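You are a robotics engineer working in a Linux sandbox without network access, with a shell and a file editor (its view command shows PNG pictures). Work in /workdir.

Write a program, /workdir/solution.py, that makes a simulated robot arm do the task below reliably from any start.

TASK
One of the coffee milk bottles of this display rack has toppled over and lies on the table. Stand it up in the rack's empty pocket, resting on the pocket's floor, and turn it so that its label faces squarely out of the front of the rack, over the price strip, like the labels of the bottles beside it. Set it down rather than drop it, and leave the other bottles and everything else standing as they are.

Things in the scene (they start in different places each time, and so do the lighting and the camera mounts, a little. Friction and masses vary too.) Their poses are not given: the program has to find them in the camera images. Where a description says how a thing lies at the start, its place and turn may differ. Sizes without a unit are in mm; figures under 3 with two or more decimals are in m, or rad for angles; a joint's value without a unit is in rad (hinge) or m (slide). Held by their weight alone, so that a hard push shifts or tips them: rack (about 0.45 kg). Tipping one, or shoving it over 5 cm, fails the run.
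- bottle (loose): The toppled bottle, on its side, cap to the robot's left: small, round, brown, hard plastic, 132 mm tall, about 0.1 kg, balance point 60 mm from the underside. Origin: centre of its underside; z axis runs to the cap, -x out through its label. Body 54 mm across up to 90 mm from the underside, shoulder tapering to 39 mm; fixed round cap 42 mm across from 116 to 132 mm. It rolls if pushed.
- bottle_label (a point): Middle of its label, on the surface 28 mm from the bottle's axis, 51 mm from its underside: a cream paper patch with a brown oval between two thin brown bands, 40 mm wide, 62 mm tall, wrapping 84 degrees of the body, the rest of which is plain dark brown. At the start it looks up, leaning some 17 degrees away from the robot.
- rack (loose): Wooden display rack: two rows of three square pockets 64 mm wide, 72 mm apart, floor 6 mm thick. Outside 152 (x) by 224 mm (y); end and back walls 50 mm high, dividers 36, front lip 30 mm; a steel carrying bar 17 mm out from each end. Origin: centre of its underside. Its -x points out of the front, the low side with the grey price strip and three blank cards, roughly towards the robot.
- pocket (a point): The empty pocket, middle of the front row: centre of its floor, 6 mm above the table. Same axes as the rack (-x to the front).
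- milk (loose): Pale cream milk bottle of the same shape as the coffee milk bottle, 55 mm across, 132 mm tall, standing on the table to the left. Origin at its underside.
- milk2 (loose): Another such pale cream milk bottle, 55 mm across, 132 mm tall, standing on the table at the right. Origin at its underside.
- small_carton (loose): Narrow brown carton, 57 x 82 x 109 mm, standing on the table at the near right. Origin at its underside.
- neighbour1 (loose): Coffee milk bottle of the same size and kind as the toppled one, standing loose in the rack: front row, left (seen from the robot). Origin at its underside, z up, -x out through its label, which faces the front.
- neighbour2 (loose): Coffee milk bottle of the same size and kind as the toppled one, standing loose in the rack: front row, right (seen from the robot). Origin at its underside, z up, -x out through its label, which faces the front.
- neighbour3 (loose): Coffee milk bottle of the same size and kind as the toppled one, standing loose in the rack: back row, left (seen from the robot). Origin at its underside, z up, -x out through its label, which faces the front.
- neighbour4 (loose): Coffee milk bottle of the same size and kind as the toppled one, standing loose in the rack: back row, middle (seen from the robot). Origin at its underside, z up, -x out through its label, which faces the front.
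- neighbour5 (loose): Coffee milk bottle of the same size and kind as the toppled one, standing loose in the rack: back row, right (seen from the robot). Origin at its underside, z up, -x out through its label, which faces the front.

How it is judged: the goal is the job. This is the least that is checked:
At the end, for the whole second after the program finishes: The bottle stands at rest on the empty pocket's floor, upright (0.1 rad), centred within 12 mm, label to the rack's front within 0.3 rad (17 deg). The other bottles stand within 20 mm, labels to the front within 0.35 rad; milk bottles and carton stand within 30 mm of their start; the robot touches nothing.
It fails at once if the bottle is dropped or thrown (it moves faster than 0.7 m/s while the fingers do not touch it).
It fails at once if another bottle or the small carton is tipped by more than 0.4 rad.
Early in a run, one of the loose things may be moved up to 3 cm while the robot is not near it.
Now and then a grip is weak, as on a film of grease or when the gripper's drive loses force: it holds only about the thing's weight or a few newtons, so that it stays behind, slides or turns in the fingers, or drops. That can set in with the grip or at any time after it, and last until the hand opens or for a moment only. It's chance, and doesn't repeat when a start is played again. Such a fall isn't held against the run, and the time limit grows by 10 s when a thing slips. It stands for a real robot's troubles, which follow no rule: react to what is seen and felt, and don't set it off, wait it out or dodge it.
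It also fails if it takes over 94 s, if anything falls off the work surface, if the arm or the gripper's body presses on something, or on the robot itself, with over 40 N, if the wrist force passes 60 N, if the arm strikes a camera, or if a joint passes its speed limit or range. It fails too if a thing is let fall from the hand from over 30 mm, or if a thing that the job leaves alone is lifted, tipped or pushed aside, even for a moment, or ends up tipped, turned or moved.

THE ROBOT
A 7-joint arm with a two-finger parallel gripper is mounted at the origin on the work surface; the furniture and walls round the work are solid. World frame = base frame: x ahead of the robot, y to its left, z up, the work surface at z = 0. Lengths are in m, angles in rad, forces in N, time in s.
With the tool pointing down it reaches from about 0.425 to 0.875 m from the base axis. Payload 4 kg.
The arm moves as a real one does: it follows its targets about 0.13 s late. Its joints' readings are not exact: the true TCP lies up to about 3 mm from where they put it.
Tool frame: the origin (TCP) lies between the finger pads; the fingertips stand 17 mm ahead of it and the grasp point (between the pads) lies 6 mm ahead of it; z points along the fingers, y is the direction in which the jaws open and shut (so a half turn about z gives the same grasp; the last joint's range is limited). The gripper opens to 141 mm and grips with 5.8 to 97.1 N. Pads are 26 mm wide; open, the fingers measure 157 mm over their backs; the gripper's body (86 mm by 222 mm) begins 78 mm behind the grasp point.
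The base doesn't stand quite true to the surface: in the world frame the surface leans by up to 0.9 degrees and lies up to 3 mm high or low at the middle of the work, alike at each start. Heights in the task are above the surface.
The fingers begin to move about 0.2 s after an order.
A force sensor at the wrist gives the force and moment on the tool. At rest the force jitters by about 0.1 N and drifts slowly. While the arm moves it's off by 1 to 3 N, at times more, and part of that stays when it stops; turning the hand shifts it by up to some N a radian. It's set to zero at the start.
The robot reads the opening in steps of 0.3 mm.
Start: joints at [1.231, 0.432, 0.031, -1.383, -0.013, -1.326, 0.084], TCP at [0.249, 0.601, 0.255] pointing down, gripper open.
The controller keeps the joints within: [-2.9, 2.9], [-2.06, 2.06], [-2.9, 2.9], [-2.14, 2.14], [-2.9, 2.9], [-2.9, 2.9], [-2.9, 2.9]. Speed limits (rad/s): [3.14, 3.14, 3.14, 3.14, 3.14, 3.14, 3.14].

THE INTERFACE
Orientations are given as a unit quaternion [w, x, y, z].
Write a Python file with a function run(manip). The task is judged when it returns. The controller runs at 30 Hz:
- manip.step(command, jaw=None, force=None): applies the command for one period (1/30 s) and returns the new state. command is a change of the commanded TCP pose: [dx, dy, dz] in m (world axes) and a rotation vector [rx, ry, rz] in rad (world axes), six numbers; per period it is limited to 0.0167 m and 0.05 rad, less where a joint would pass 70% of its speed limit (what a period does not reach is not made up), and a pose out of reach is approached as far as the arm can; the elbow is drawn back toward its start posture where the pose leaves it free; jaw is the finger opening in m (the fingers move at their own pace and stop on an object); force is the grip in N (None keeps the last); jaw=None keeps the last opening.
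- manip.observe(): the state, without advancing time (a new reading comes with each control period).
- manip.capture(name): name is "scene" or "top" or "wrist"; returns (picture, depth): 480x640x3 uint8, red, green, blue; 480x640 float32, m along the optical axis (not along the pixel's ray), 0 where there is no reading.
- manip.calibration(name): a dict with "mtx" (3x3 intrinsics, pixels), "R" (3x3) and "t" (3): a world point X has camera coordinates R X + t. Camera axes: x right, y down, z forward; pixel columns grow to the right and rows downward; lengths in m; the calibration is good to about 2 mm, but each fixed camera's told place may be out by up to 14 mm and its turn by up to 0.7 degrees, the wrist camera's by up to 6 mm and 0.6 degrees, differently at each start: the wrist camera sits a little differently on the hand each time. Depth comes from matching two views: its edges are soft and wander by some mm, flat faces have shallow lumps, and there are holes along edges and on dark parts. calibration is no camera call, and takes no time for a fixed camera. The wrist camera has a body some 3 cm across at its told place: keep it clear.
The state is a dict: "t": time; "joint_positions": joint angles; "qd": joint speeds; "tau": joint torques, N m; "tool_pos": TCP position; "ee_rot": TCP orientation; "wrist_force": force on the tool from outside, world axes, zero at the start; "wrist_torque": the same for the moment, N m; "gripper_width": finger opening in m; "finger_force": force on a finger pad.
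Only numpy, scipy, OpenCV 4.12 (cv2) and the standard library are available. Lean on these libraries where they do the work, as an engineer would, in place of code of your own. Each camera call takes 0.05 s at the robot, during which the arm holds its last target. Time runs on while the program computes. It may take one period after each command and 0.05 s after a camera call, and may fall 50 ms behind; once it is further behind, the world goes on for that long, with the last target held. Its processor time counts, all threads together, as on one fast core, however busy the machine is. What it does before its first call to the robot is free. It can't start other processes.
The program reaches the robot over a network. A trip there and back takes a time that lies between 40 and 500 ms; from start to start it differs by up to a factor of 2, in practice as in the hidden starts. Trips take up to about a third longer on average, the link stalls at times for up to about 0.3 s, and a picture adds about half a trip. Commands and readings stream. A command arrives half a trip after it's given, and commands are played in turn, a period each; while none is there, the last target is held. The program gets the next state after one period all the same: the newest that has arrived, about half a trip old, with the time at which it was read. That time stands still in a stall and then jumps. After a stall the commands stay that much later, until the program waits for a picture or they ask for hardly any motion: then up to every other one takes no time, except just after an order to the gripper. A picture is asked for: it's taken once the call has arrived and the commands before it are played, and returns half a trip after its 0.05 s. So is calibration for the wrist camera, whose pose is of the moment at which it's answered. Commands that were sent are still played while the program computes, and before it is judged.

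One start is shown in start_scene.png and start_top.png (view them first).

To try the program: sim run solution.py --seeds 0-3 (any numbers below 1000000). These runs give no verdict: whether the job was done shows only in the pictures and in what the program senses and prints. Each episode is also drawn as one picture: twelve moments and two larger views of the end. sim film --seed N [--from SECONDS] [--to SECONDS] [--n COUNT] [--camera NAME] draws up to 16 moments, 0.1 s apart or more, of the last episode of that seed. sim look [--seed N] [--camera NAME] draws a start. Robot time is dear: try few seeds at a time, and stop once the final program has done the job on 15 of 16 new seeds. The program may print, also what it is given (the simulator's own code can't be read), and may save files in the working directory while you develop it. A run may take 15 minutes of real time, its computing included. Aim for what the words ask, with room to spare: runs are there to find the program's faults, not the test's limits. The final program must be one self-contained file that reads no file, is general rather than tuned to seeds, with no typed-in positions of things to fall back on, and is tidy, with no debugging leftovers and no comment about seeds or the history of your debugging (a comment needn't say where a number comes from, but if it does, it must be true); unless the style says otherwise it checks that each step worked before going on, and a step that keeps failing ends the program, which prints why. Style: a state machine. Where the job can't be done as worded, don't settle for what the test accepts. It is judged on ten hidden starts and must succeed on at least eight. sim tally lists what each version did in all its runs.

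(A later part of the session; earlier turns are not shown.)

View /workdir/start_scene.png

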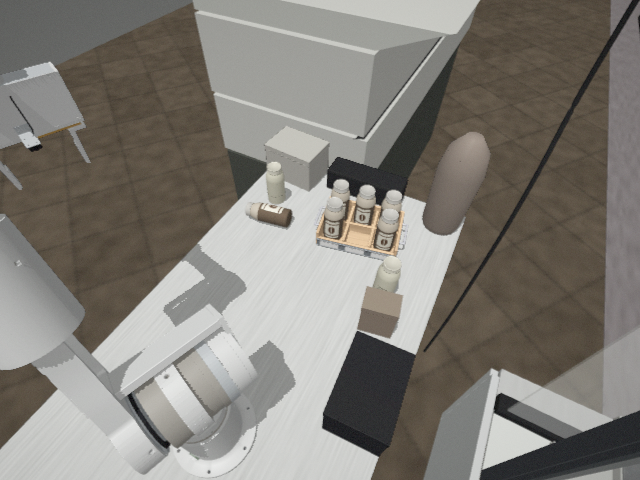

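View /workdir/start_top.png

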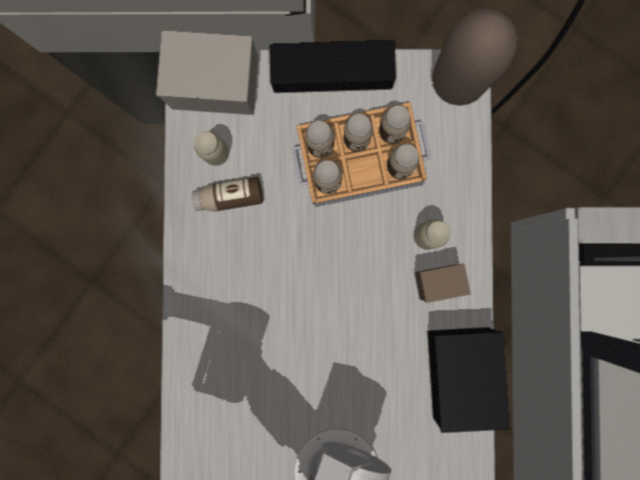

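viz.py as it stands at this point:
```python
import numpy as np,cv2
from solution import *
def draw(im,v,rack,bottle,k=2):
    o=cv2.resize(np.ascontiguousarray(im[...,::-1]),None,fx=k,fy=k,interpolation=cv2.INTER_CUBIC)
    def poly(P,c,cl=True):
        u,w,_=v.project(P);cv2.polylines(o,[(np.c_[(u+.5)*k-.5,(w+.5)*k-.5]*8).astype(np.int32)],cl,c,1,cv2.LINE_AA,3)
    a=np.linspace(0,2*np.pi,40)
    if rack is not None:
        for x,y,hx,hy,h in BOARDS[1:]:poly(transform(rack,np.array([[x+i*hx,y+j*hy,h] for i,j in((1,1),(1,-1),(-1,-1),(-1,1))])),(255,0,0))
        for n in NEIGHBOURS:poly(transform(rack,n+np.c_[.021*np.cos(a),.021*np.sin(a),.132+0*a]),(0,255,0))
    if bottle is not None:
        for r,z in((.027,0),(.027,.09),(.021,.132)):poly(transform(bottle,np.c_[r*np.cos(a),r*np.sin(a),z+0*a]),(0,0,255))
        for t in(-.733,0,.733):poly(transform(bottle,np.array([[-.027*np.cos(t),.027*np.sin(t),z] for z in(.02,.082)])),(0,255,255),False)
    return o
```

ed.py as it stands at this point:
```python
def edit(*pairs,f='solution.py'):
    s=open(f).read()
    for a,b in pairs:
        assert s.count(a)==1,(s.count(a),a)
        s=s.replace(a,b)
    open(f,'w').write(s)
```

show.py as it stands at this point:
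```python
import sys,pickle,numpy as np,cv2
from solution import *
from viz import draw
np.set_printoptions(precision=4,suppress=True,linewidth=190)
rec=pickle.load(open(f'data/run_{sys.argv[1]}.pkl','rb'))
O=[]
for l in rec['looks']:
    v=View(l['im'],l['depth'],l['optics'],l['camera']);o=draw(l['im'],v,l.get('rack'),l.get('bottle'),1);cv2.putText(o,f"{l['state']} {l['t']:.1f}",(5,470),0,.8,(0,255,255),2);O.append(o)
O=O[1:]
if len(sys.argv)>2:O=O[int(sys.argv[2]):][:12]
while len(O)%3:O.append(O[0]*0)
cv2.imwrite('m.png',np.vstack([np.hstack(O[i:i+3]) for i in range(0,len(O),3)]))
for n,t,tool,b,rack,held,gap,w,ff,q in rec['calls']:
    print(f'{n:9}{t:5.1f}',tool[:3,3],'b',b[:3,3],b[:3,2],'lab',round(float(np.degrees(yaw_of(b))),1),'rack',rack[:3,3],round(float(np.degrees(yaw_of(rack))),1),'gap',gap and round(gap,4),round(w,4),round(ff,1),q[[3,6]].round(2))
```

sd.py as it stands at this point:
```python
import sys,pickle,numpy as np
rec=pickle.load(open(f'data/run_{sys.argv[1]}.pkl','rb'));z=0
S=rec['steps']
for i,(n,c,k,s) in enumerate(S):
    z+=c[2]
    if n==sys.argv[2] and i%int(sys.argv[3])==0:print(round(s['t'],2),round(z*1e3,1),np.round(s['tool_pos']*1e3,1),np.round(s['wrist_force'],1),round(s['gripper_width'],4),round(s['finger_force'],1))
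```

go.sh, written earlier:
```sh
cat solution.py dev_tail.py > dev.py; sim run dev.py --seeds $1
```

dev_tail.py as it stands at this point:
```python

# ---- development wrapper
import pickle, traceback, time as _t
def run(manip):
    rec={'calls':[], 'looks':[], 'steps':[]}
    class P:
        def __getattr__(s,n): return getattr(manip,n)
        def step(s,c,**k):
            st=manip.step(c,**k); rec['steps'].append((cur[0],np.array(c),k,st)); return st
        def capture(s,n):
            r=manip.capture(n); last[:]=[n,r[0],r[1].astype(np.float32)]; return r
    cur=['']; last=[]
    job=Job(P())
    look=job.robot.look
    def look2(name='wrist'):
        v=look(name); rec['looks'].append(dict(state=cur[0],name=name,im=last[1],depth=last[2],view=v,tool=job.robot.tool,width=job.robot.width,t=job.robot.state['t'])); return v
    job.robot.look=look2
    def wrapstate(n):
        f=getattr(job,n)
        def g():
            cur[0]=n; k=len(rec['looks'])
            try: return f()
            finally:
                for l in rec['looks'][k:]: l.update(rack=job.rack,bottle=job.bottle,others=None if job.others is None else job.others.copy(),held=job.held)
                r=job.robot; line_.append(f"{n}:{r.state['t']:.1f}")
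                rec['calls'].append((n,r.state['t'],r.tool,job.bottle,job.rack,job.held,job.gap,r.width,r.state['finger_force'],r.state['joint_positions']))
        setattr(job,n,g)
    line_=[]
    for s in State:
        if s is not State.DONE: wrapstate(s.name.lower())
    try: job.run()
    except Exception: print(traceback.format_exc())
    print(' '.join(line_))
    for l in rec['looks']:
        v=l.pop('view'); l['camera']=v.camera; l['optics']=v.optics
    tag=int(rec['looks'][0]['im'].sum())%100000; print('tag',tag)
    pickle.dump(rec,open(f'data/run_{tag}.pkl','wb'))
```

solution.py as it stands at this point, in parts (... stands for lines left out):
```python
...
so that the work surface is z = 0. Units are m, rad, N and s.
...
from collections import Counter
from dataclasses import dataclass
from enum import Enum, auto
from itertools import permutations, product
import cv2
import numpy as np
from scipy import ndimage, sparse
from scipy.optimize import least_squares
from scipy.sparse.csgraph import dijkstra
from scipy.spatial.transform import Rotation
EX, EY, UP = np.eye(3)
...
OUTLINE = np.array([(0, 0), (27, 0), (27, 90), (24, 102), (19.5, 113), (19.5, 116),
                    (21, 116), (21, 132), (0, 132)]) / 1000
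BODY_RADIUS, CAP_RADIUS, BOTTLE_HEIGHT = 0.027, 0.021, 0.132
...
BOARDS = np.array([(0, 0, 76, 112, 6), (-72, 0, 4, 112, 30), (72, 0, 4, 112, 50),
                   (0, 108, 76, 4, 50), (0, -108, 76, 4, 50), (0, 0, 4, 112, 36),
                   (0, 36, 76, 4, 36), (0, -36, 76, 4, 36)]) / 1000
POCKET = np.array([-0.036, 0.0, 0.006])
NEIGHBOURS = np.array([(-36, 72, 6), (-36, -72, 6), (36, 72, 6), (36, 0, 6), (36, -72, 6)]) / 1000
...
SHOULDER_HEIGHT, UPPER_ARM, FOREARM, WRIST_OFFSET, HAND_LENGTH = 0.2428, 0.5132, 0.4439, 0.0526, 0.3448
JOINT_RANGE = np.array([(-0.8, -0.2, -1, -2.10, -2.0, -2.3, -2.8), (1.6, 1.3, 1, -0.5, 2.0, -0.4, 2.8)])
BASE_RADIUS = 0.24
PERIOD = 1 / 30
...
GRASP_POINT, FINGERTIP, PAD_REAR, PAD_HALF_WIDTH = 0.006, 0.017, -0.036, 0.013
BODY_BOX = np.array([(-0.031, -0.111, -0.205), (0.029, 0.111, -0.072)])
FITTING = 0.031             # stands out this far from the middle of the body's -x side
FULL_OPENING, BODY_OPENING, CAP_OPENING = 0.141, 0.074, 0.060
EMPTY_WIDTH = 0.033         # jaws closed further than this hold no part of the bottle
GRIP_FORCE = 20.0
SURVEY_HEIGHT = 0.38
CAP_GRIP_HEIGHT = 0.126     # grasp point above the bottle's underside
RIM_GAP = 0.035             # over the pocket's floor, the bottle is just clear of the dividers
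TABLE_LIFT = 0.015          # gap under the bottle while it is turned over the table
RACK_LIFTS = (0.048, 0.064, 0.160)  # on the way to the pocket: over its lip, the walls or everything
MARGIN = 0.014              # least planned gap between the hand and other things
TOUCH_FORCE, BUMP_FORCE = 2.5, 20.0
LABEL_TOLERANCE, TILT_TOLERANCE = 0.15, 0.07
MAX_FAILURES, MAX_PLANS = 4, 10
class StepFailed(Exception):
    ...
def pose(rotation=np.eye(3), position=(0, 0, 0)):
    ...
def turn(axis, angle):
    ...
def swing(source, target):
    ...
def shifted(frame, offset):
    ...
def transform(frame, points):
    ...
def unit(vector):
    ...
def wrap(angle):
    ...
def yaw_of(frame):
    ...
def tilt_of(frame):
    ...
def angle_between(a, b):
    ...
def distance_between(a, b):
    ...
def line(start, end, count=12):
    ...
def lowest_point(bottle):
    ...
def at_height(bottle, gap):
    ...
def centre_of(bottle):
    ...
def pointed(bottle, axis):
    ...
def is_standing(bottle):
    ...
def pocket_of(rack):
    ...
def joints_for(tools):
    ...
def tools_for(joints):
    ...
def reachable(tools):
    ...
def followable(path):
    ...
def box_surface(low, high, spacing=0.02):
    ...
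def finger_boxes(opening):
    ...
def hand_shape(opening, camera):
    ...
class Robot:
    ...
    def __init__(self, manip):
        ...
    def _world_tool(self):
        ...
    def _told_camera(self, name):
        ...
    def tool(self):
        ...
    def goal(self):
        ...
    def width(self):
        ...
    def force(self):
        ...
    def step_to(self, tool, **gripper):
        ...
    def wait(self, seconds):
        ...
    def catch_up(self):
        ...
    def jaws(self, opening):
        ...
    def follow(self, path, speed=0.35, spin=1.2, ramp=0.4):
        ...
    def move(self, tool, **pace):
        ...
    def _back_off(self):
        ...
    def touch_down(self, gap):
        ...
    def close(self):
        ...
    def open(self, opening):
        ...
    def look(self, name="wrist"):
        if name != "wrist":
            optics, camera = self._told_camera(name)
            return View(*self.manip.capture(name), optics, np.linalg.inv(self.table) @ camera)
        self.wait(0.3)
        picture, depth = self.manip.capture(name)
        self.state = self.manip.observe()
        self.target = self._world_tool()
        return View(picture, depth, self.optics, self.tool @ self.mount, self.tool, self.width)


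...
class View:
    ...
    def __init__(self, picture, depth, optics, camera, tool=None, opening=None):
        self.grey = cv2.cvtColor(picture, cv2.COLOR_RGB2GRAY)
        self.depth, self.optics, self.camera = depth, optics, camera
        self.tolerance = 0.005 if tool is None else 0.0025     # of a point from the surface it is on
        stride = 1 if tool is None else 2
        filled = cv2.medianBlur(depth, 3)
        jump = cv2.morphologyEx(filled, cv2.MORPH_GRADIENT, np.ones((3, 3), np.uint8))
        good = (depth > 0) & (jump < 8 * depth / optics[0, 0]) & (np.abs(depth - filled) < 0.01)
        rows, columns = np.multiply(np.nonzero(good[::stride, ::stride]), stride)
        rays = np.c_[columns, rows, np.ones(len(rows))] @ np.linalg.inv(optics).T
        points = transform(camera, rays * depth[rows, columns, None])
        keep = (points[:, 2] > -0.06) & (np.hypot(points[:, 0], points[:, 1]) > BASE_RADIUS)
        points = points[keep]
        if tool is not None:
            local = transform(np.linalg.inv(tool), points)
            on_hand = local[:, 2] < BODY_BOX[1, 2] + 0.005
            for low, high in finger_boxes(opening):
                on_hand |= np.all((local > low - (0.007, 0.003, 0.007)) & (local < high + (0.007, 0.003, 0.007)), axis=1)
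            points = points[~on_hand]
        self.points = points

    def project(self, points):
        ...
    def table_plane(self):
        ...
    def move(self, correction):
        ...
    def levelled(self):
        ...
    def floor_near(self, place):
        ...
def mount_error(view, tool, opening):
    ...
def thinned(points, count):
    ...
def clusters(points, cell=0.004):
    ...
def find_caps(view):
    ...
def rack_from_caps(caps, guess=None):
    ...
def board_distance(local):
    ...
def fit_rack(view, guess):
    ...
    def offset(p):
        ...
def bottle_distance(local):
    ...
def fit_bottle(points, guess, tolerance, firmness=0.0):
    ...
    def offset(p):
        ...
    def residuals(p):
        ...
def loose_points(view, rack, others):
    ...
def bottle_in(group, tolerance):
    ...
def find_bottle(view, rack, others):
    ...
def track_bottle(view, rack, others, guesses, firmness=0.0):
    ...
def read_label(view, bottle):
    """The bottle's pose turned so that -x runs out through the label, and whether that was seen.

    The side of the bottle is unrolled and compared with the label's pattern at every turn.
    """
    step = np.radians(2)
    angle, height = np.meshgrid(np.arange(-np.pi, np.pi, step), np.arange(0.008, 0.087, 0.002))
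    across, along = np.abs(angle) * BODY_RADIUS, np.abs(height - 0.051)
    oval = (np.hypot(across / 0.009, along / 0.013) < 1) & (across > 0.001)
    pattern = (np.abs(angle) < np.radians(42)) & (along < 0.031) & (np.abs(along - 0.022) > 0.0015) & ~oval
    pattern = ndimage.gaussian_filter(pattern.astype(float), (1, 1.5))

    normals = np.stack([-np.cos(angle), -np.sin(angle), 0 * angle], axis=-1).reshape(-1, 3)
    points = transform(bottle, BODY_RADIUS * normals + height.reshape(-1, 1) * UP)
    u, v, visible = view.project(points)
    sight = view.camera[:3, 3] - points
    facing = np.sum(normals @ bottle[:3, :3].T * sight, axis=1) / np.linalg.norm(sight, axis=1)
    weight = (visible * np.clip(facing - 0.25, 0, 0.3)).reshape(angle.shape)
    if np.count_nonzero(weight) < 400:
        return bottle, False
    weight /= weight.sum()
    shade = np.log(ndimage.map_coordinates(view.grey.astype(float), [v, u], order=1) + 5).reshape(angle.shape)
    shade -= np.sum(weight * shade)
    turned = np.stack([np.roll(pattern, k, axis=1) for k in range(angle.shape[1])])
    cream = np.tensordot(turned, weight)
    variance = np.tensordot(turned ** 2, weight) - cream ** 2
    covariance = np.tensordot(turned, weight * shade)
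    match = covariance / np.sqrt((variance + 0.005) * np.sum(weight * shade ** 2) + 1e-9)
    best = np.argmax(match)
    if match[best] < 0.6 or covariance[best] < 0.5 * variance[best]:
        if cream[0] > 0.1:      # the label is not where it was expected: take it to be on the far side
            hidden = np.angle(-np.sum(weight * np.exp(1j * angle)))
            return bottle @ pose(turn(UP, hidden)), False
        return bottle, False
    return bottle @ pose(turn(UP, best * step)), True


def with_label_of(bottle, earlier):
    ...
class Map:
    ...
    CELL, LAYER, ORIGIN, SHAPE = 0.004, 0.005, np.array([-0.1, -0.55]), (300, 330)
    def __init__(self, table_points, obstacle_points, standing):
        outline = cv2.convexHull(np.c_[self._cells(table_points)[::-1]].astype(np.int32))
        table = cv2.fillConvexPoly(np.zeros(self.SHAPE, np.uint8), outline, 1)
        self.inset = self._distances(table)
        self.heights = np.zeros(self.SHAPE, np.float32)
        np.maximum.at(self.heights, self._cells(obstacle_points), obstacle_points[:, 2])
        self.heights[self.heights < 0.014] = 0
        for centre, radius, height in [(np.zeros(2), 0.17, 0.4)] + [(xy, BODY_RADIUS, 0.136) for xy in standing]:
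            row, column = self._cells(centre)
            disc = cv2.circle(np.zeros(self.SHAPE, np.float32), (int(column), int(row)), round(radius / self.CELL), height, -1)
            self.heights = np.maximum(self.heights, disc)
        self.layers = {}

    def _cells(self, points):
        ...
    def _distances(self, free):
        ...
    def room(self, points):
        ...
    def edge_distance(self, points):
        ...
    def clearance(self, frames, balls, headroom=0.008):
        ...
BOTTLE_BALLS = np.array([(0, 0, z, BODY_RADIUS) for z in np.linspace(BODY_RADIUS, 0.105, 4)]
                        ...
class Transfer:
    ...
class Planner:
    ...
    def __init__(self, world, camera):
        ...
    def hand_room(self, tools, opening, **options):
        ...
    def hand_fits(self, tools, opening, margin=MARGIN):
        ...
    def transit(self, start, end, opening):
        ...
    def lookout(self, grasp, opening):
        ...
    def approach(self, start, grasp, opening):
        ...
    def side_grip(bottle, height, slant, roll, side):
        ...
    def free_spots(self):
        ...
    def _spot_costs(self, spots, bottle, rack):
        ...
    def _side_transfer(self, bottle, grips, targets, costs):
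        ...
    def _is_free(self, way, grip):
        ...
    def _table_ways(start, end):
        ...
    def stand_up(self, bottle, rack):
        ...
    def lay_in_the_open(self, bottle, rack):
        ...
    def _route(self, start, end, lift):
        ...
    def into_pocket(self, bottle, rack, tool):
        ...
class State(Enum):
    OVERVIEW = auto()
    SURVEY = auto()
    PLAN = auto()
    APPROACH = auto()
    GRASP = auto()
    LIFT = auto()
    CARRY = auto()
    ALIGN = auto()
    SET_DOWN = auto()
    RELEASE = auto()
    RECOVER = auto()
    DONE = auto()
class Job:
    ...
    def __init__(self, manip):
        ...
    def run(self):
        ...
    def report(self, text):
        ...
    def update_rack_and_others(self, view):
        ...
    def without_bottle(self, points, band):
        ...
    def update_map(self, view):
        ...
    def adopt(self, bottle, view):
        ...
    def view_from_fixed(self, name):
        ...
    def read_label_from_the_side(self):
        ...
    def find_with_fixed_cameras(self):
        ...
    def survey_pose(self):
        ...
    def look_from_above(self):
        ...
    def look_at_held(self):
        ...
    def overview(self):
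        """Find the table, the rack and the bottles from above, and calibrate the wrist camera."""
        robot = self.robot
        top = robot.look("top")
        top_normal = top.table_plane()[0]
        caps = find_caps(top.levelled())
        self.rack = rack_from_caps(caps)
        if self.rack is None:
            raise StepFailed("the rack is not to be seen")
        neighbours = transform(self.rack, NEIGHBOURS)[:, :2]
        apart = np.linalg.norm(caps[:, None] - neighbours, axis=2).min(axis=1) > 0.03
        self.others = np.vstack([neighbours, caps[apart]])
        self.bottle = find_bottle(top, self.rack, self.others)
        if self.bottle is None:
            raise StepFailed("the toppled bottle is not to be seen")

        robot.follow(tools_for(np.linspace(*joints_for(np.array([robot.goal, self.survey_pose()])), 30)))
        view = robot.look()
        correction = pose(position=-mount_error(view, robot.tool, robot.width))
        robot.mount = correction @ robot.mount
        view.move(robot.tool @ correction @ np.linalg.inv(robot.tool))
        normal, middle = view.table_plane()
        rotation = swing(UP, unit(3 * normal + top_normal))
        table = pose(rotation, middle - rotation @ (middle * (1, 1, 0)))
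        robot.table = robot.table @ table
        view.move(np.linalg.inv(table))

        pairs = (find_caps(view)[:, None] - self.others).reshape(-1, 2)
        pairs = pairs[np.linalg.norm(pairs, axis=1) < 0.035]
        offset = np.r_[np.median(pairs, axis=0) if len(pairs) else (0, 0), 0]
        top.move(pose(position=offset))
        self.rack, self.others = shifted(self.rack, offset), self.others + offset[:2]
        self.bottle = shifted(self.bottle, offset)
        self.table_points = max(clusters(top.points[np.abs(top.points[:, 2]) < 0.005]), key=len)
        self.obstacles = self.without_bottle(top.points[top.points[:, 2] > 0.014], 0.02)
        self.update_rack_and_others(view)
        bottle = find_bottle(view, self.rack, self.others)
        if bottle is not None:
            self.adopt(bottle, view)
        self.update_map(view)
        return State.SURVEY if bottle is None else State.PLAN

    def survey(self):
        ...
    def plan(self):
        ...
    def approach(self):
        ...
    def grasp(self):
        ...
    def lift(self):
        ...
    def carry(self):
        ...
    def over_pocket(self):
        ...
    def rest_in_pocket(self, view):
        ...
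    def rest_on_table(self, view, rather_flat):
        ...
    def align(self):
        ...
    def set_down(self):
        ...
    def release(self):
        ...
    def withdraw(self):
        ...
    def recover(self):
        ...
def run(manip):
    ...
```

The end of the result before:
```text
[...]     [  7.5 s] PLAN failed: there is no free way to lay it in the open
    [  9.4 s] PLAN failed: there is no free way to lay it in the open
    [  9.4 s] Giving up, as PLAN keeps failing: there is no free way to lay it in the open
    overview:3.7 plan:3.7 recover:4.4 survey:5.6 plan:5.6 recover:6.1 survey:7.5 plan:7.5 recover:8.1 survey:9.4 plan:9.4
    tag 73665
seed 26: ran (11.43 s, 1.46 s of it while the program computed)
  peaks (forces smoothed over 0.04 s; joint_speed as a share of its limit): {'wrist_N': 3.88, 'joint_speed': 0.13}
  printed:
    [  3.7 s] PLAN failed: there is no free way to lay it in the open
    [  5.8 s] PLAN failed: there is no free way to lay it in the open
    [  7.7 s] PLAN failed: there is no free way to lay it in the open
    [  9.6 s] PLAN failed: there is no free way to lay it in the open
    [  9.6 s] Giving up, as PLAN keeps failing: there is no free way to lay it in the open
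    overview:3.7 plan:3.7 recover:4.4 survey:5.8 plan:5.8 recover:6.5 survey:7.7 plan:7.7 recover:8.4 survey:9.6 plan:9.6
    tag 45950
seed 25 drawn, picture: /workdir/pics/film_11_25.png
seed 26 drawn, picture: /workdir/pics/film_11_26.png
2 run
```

```bash
cd /workdir; cat > replay.py <<'E'
import pickle,numpy as np,cv2
from solution import *
np.set_printoptions(precision=4,suppress=True,linewidth=190)
def job_from(tag,upto=1):
    """Rebuild the job's knowledge from a recorded run's first looks."""
    rec=pickle.load(open(f'data/run_{tag}.pkl','rb'));L=rec['looks'];j=Job.__new__(Job)
    class R:pass
    j.robot=R();j.robot.mount=np.linalg.inv(L[1]['tool'])@L[1]['camera']
    V=[View(l['im'],l['depth'],l['optics'],l['camera'],*((l['tool'],l['width']) if l['name']=='wrist' else ())) for l in L[:upto+1]]
    top=V[0];j.rack,j.bottle,j.others=L[1]['rack'],L[1]['bottle'],L[1]['others']
    j.table_points=max(clusters(top.points[np.abs(top.points[:,2])<.005]),key=len);j.obstacles=j.without_bottle(top.points[top.points[:,2]>.014],.02);j.update_map(V[1])
    return j,rec,V
def mapimg(j):return cv2.resize(cv2.applyColorMap(np.clip(j.planner.world.heights*1500+(j.planner.world.inset>0)*20,0,255).astype(np.uint8)[::-1,::-1],cv2.COLORMAP_TURBO),None,fx=3,fy=3,interpolation=0)
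E
python3 - <<'E'
from replay import *
from viz import draw
O=[]
for t in(73665,45950):
    j,rec,V=job_from(t);print(j.bottle,j.others[5:]);O.append(np.vstack([mapimg(j)[:700],draw(rec['looks'][1]['im'],V[1],j.rack,j.bottle,2)[:700,:990]]))
cv2.imwrite('m.png',np.hstack(O))
E
```

View /workdir/m.png

```text
[[-0.2388 -0.8131  0.5309  0.5091]
 [ 0.1371  0.513   0.8474  0.1224]
 [-0.9613  0.2752 -0.0111  0.0278]
 [ 0.      0.      0.      1.    ]] [[ 0.3063 -0.0781]
 [ 0.6464  0.2298]]
[[-0.2446 -0.9008  0.3587  0.4489]
 [ 0.0695  0.3527  0.9331  0.1317]
 [-0.9671  0.2531 -0.0237  0.0281]
 [ 0.      0.      0.      1.    ]] [[ 0.3774 -0.132 ]
 [ 0.6198  0.2469]]
```

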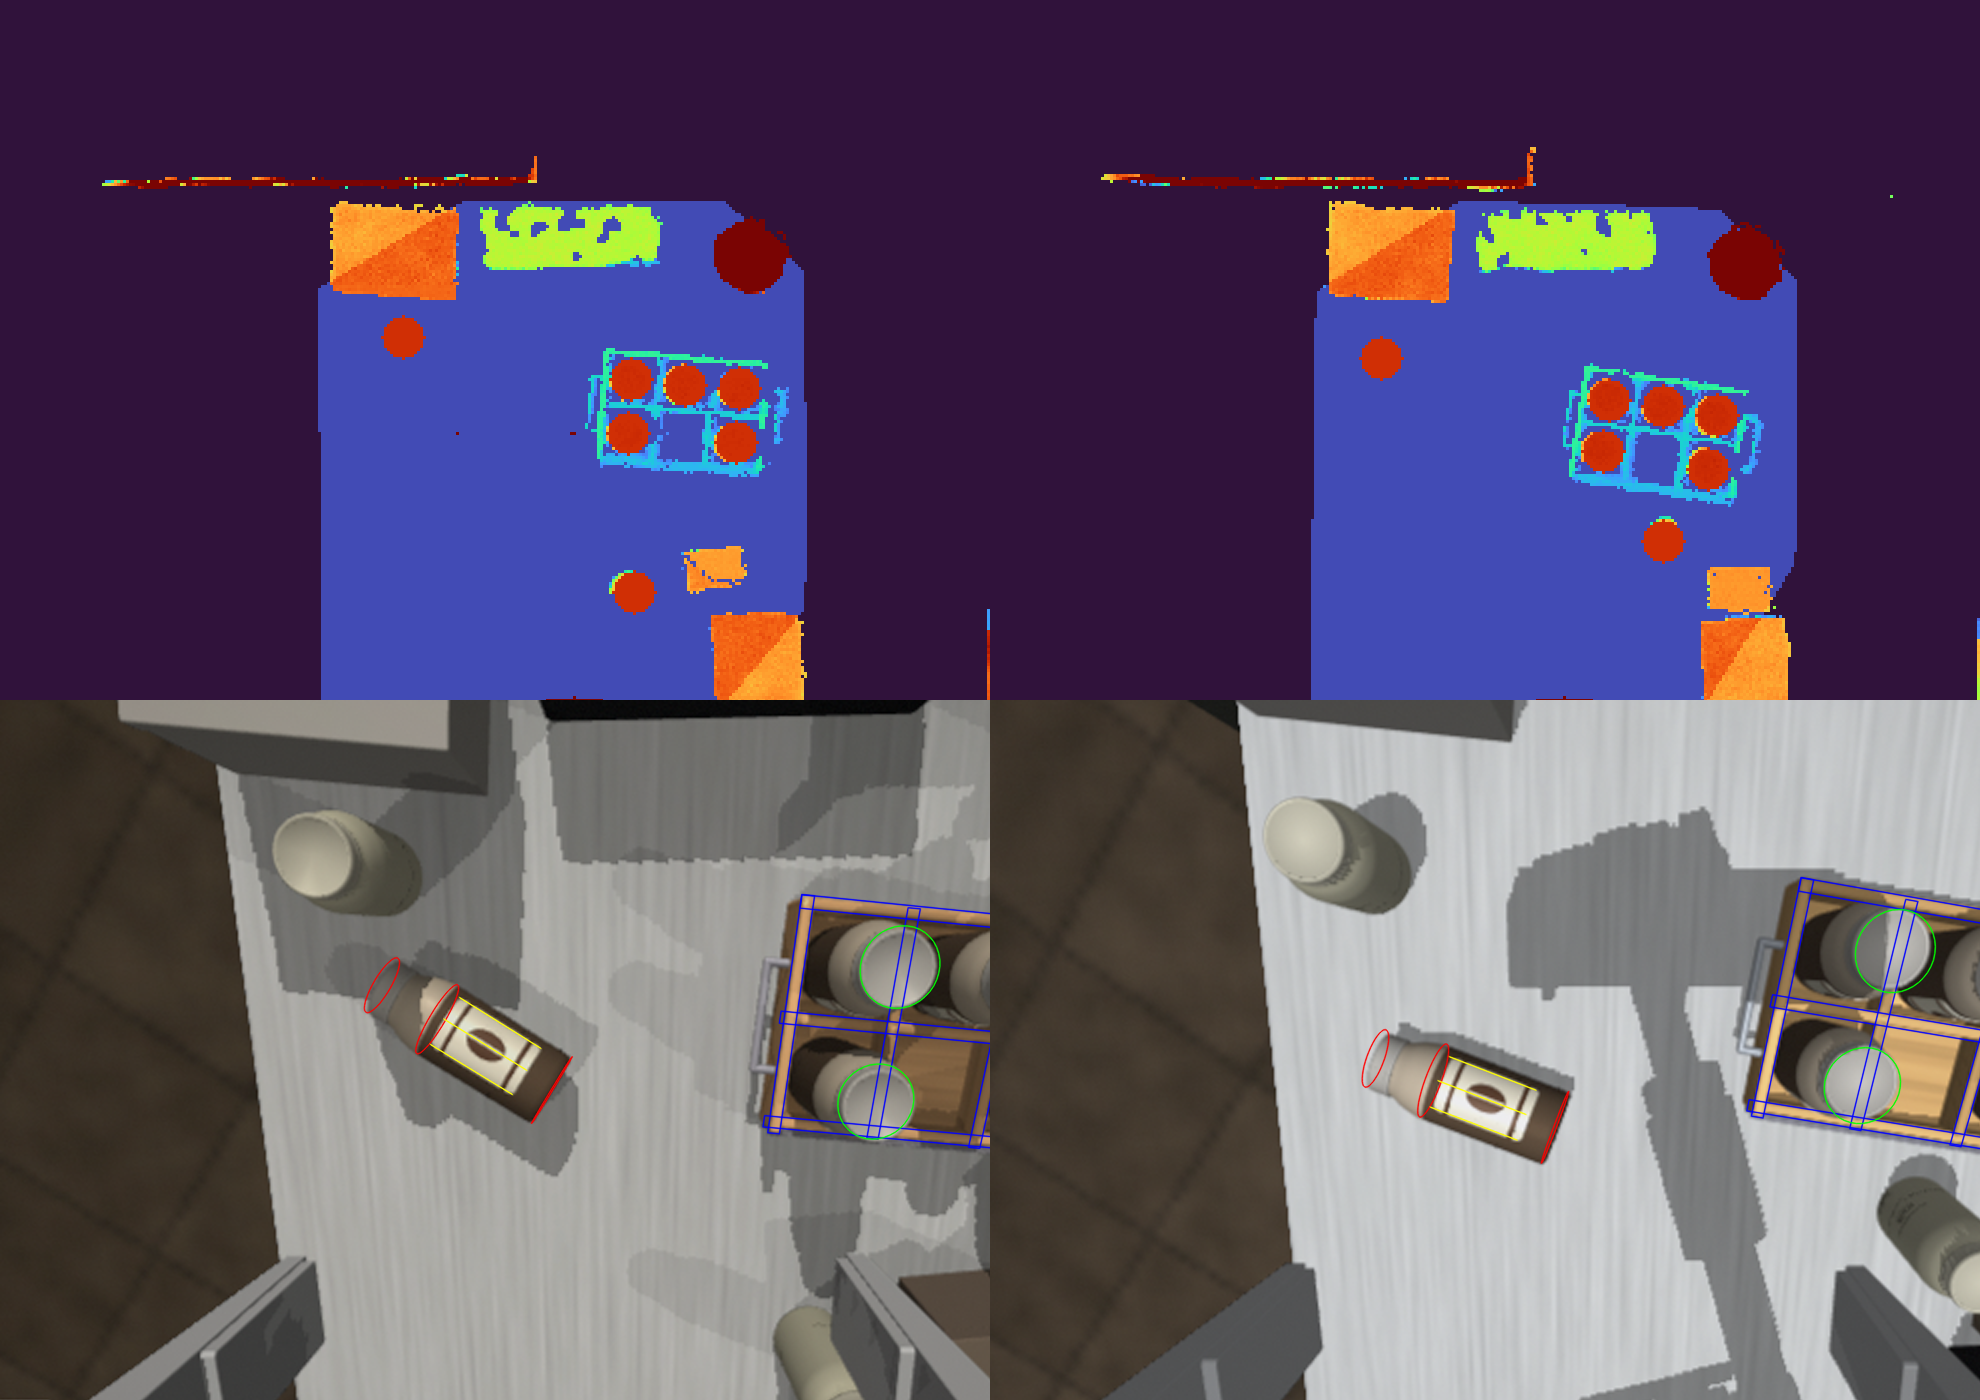

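```bash
cd /workdir; python3 - <<'E'
from ed import edit
s=open('solution.py').read()
def cut(a,b):return s[s.index(a):s.index(b)]
edit(
(cut("            local = transform(np.linalg.inv(tool), points)\n","        self.points = points\n"),'''            x, y, z = transform(np.linalg.inv(tool), points).T
            beyond_pad = np.abs(y) - opening / 2
            on_finger = (np.abs(x) < PAD_HALF_WIDTH + 0.014) & (z < FINGERTIP + 0.02) & (np.abs(beyond_pad - 0.011) < 0.014)
            points = points[~on_finger & (z > BODY_BOX[1, 2] + 0.008)]
'''),
("        self.grey = cv2.cvtColor(picture, cv2.COLOR_RGB2GRAY)\n        self.depth, self.optics, self.camera = depth, optics, camera\n","        self.picture, self.depth, self.optics, self.camera = picture, depth, optics, camera\n"),
("    shade = np.log(ndimage.map_coordinates(view.grey.astype(float), [v, u], order=1) + 5).reshape(angle.shape)\n","    grey = cv2.cvtColor(view.picture, cv2.COLOR_RGB2GRAY).astype(float)\n    shade = np.log(ndimage.map_coordinates(grey, [v, u], order=1) + 5).reshape(angle.shape)\n"),
("        self.heights[self.heights < 0.014] = 0\n","        self.heights = np.minimum(self.heights, ndimage.rank_filter(self.heights, -3, size=3))     # drop specks\n"),
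('''        return View(picture, depth, self.optics, self.tool @ self.mount, self.tool, self.width)
''','''        return self.wrist_view(picture, depth)

    def wrist_view(self, picture, depth):
        return View(picture, depth, self.optics, self.tool @ self.mount, self.tool, self.width)
'''),
('''        correction = pose(position=-mount_error(view, robot.tool, robot.width))
        robot.mount = correction @ robot.mount
        view.move(robot.tool @ correction @ np.linalg.inv(robot.tool))
''','''        robot.mount = shifted(robot.mount, -mount_error(view, robot.tool, robot.width))
'''),
("        normal, middle = view.table_plane()\n        rotation = swing(UP, unit(3","        normal, middle = robot.wrist_view(view.picture, view.depth).table_plane()\n        rotation = swing(UP, unit(3"),
('''        table = pose(rotation, middle - rotation @ (middle * (1, 1, 0)))
        robot.table = robot.table @ table
        view.move(np.linalg.inv(table))
''','''        robot.table = robot.table @ pose(rotation, middle - rotation @ (middle * (1, 1, 0)))
        view = robot.wrist_view(view.picture, view.depth)
'''),
)
edit(('''        v=look(name); rec''','''        v=look(name); rec'''),("    job.robot.look=look2\n","""    job.robot.look=look2
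    wv=job.robot.wrist_view
    def wv2(p,d):
        v=wv(p,d)
        if rec['looks'] and rec['looks'][-1]['im'] is p: rec['looks'][-1].update(view=v,tool=job.robot.tool)
        return v
    job.robot.wrist_view=wv2
"""),f='dev_tail.py')
E
python3 show.py 77693; python3 sd.py 77693 set_down 5 | tail -24;  sh go.sh 25-26
```

View /workdir/m.png

```text
overview   4.2 [0.5181 0.1333 0.3847] b [0.6057 0.2195 0.0275] [-0.477   0.8788 -0.0167] lab -148.0 rack [ 0.5541 -0.0804  0.0001] -14.8 gap None 0.1404 0.0 [-1.41  0.3 ]
plan       4.2 [0.5181 0.1333 0.3847] b [0.6057 0.2195 0.0275] [-0.477   0.8788 -0.0167] lab -148.0 rack [ 0.5541 -0.0804  0.0001] -14.8 gap None 0.1404 0.0 [-1.41  0.3 ]
approach   7.1 [0.5228 0.3729 0.1265] b [0.608  0.2159 0.0305] [-0.475   0.8798 -0.019 ] lab -147.7 rack [ 0.5525 -0.0805  0.0003] -15.0 gap None 0.074 0.0 [-1.42  2.28]
grasp     10.0 [0.564  0.2961 0.0306] b [0.608  0.2159 0.0305] [-0.475   0.8798 -0.019 ] lab -147.7 rack [ 0.5525 -0.0805  0.0003] -15.0 gap None 0.0534 20.0 [-1.58  2.37]
lift      11.5 [0.5636 0.2961 0.0467] b [0.6041 0.2217 0.0463] [-0.4779  0.8783 -0.0159] lab -148.1 rack [ 0.5525 -0.0805  0.0003] -15.0 gap None 0.0534 20.0 [-1.58  2.37]
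carry     13.7 [0.5084 0.1818 0.1034] b [0.6041 0.2217 0.0463] [-0.4779  0.8783 -0.0159] lab -148.1 rack [ 0.5525 -0.0805  0.0003] -15.0 gap None 0.0534 20.0 [-2.03  1.4 ]
align     14.9 [0.4994 0.1689 0.0998] b [0.5002 0.1704 0.0153] [-0.0057  0.0044  1.    ] lab 90.1 rack [ 0.5525 -0.0805  0.0003] -15.0 gap 0.0157 0.0534 20.0 [-2.08  1.05]
set_down  16.8 [0.5009 0.1687 0.0872] b [0.5016 0.1704 0.0023] [-0.0032 -0.0035  1.    ] lab 90.1 rack [ 0.5525 -0.0805  0.0003] -15.0 gap 0.0157 0.0534 20.0 [-2.08  1.01]
release   18.4 [0.4989 0.1662 0.1327] b [0.5016 0.1704 0.0023] [-0.0032 -0.0035  1.    ] lab 90.1 rack [ 0.5525 -0.0805  0.0003] -15.0 gap 0.0157 0.074 0.0 [-2.05  1.14]
survey    21.3 [0.5222 0.0588 0.3809] b [ 0.5049  0.1666 -0.0007] [-0.002   0.0109  0.9999] lab 90.1 rack [ 0.5546 -0.0815  0.0004] -14.5 gap 0.0157 0.1404 0.0 [-1.51  0.23]
plan      21.3 [0.5222 0.0588 0.3809] b [ 0.5049  0.1666 -0.0007] [-0.002   0.0109  0.9999] lab 90.1 rack [ 0.5546 -0.0815  0.0004] -14.5 gap 0.0157 0.1404 0.0 [-1.51  0.23]
approach  23.6 [0.5059 0.1641 0.2197] b [ 0.5028  0.1681 -0.0012] [ 0. -0.  1.] lab 90.1 rack [ 0.5528 -0.0837 -0.0006] -15.6 gap 0.0157 0.0601 0.0 [-1.78 -0.57]
grasp     25.8 [0.5005 0.1727 0.1302] b [ 0.5028  0.1681 -0.0012] [ 0. -0.  1.] lab 90.1 rack [ 0.5528 -0.0837 -0.0006] -15.6 gap 0.0157 0.0417 20.0 [-1.88 -0.6 ]
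lift      27.3 [0.5018 0.1733 0.1462] b [0.5047 0.1736 0.016 ] [-0.0218 -0.0021  0.9998] lab 90.1 rack [ 0.5528 -0.0837 -0.0006] -15.6 gap 0.0157 0.0417 20.0 [-1.85 -0.62]
carry     30.2 [ 0.4851 -0.0607  0.181 ] b [0.5047 0.1736 0.016 ] [-0.0218 -0.0021  0.9998] lab 90.1 rack [ 0.5528 -0.0837 -0.0006] -15.6 gap 0.0157 0.0417 20.0 [-1.85  0.55]
align     32.3 [ 0.5202 -0.0704  0.172 ] b [ 0.5208 -0.0701  0.0417] [-0.0022 -0.0004  1.    ] lab -14.2 rack [ 0.5557 -0.0789  0.0003] -14.6 gap 0.0353 0.0417 20.0 [-1.8   0.63]
set_down  36.0 [ 0.5205 -0.0702  0.1357] b [ 0.5208 -0.0701  0.0054] [0.0002 0.0011 1.    ] lab -14.1 rack [ 0.5557 -0.0789  0.0003] -14.6 gap 0.0353 0.0417 20.1 [-1.85  0.66]
release   37.3 [ 0.5195 -0.0703  0.1391] b [ 0.5208 -0.0701  0.0054] [0.0002 0.0011 1.    ] lab -14.1 rack [ 0.5557 -0.0789  0.0003] -14.6 gap 0.0353 0.0601 0.0 [-1.86  0.66]
survey    39.3 [ 0.5258 -0.0785  0.38  ] b [ 0.5174 -0.0691  0.0052] [ 0.037  -0.0073  0.9993] lab -12.1 rack [ 0.5553 -0.0794 -0.0006] -14.7 gap 0.0353 0.1404 0.0 [-1.48 -0.06]
15.92 -171.0 [500.  168.2  89.2] [ 2.2 -0.6 -0.1] 0.0534 20.0
16.07 -171.8 [499.7 167.9  87. ] [ 2.4 -0.1 -0.4] 0.0534 20.0
16.25 -170.1 [499.3 168.5  85.8] [ 2.3 -0.6  3.4] 0.0534 20.0
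16.41 -170.1 [499.6 168.9  85.8] [ 1.2 -1.9  9.2] 0.0534 20.0
32.49 -85.0 [517.9 -69.6 171.7] [ 1.8 -0.  -0.8] 0.0417 20.0
32.67 -88.2 [517.9 -69.6 171.7] [ 1.7  0.  -0.9] 0.0417 20.0
32.83 -91.9 [518.  -69.6 170.9] [ 1.9  0.3 -0.8] 0.0417 20.0
32.98 -95.5 [518.  -69.6 169.2] [ 2.4  0.  -1.1] 0.0417 20.0
33.17 -99.2 [518.2 -69.6 167.1] [ 1.8  0.3 -0.9] 0.0417 20.0
33.33 -102.9 [518.3 -69.6 164.6] [ 1.8 -0.3 -0.1] 0.0417 20.0
33.49 -106.5 [518.3 -69.6 160.2] [ 1.9 -0.  -1.1] 0.0417 20.0
33.66 -110.2 [518.2 -69.7 155.9] [ 2.1  0.2 -1.7] 0.0417 20.0
33.83 -113.4 [518.2 -69.7 151.7] [ 2.3  0.1 -1. ] 0.0417 20.0
34.0 -115.3 [518.3 -69.7 147.9] [ 2.   0.2 -0.8] 0.0417 20.0
34.17 -116.5 [518.3 -69.7 144.1] [ 2.2 -0.1 -1. ] 0.0417 20.0
34.33 -117.3 [518.3 -69.7 141.6] [ 2.  -0.1 -0.6] 0.0417 20.0
34.49 -118.1 [518.4 -69.8 139.9] [ 2.  -0.3 -0.6] 0.0417 20.0
34.67 -119.0 [518.4 -69.8 138.8] [ 1.9 -0.1 -0.6] 0.0417 20.0
34.81 -119.8 [518.4 -69.7 138.1] [ 1.9 -0.4 -0.8] 0.0417 20.0
35.0 -120.6 [518.4 -69.7 137.1] [ 1.9 -0.2 -0.9] 0.0417 20.0
35.14 -121.5 [518.4 -69.8 136.4] [ 2.  -0.1 -0.9] 0.0417 20.0
35.33 -122.3 [518.4 -69.7 135.7] [2.  0.  1.5] 0.0417 20.0
35.48 -119.9 [518.2 -69.6 135.6] [1.6 0.2 6.4] 0.0417 20.0
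35.63 -119.9 [518.5 -69.7 135.5] [ 0.3  0.2 12.7] 0.0417 20.0
seed 25: ran (44.52 s, 1.78 s of it while the program computed)
  peaks (forces smoothed over 0.04 s; joint_speed as a share of its limit): {'wrist_N': 14.9, 'joint_speed': 0.43}
  printed:
    [  3.7 s] Bottle at [0.546 0.18  0.027]: going to stand it up
    [  6.0 s] Things have shifted
    [  6.0 s] Bottle at [0.558 0.166 0.026]: going to stand it up
    [ 22.9 s] Bottle at [0.504 0.166 0.064]: going to put it in the pocket
    [ 42.3 s] In the pocket: 1.8 mm off centre, tilt 1.2 deg, label 1.4 deg off (as seen)
    [ 42.3 s] Done: the bottle stands in the pocket with its label to the front.
    overview:3.7 plan:3.7 approach:6.0 plan:6.0 approach:7.5 grasp:10.1 lift:11.7 carry:14.4 align:15.4 set_down:18.3 release:19.9 survey:22.9 plan:22.9 approach:24.8 grasp:26.9 lift:28.2 carry:31.6 align:35.6 set_down:39.5 release:40.6 survey:42.3
    tag 73665
seed 26: ran (18.1 s, 1.09 s of it while the program computed)
  peaks (forces smoothed over 0.04 s; joint_speed as a share of its limit): {'wrist_N': 8.87, 'joint_speed': 0.42}
  printed:
    [  3.7 s] Bottle at [0.472 0.192 0.027]: going to lay it in the open
    [  7.1 s] Things have shifted
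    [  7.1 s] Bottle at [0.491 0.208 0.026]: going to lay it in the open
    [ 14.3 s] ALIGN failed: the bottle cannot be set down as it sits in the fingers
    [ 15.1 s] ALIGN failed: the bottle cannot be set down as it sits in the fingers
    [ 15.8 s] ALIGN failed: the bottle cannot be set down as it sits in the fingers
    [ 16.6 s] ALIGN failed: the bottle cannot be set down as it sits in the fingers
    [ 16.6 s] Giving up, as ALIGN keeps failing: the bottle cannot be set down as it sits in the fingers
    overview:3.7 plan:3.7 approach:7.1 plan:7.1 approach:8.6 grasp:11.2 lift:12.7 carry:13.6 align:14.3 recover:14.3 align:15.1 recover:15.1 align:15.8 recover:15.8 align:16.6
    tag 45950
seed 25 drawn, picture: /workdir/pics/film_13_25.png
seed 26 drawn, picture: /workdir/pics/film_13_26.png
2 run
```

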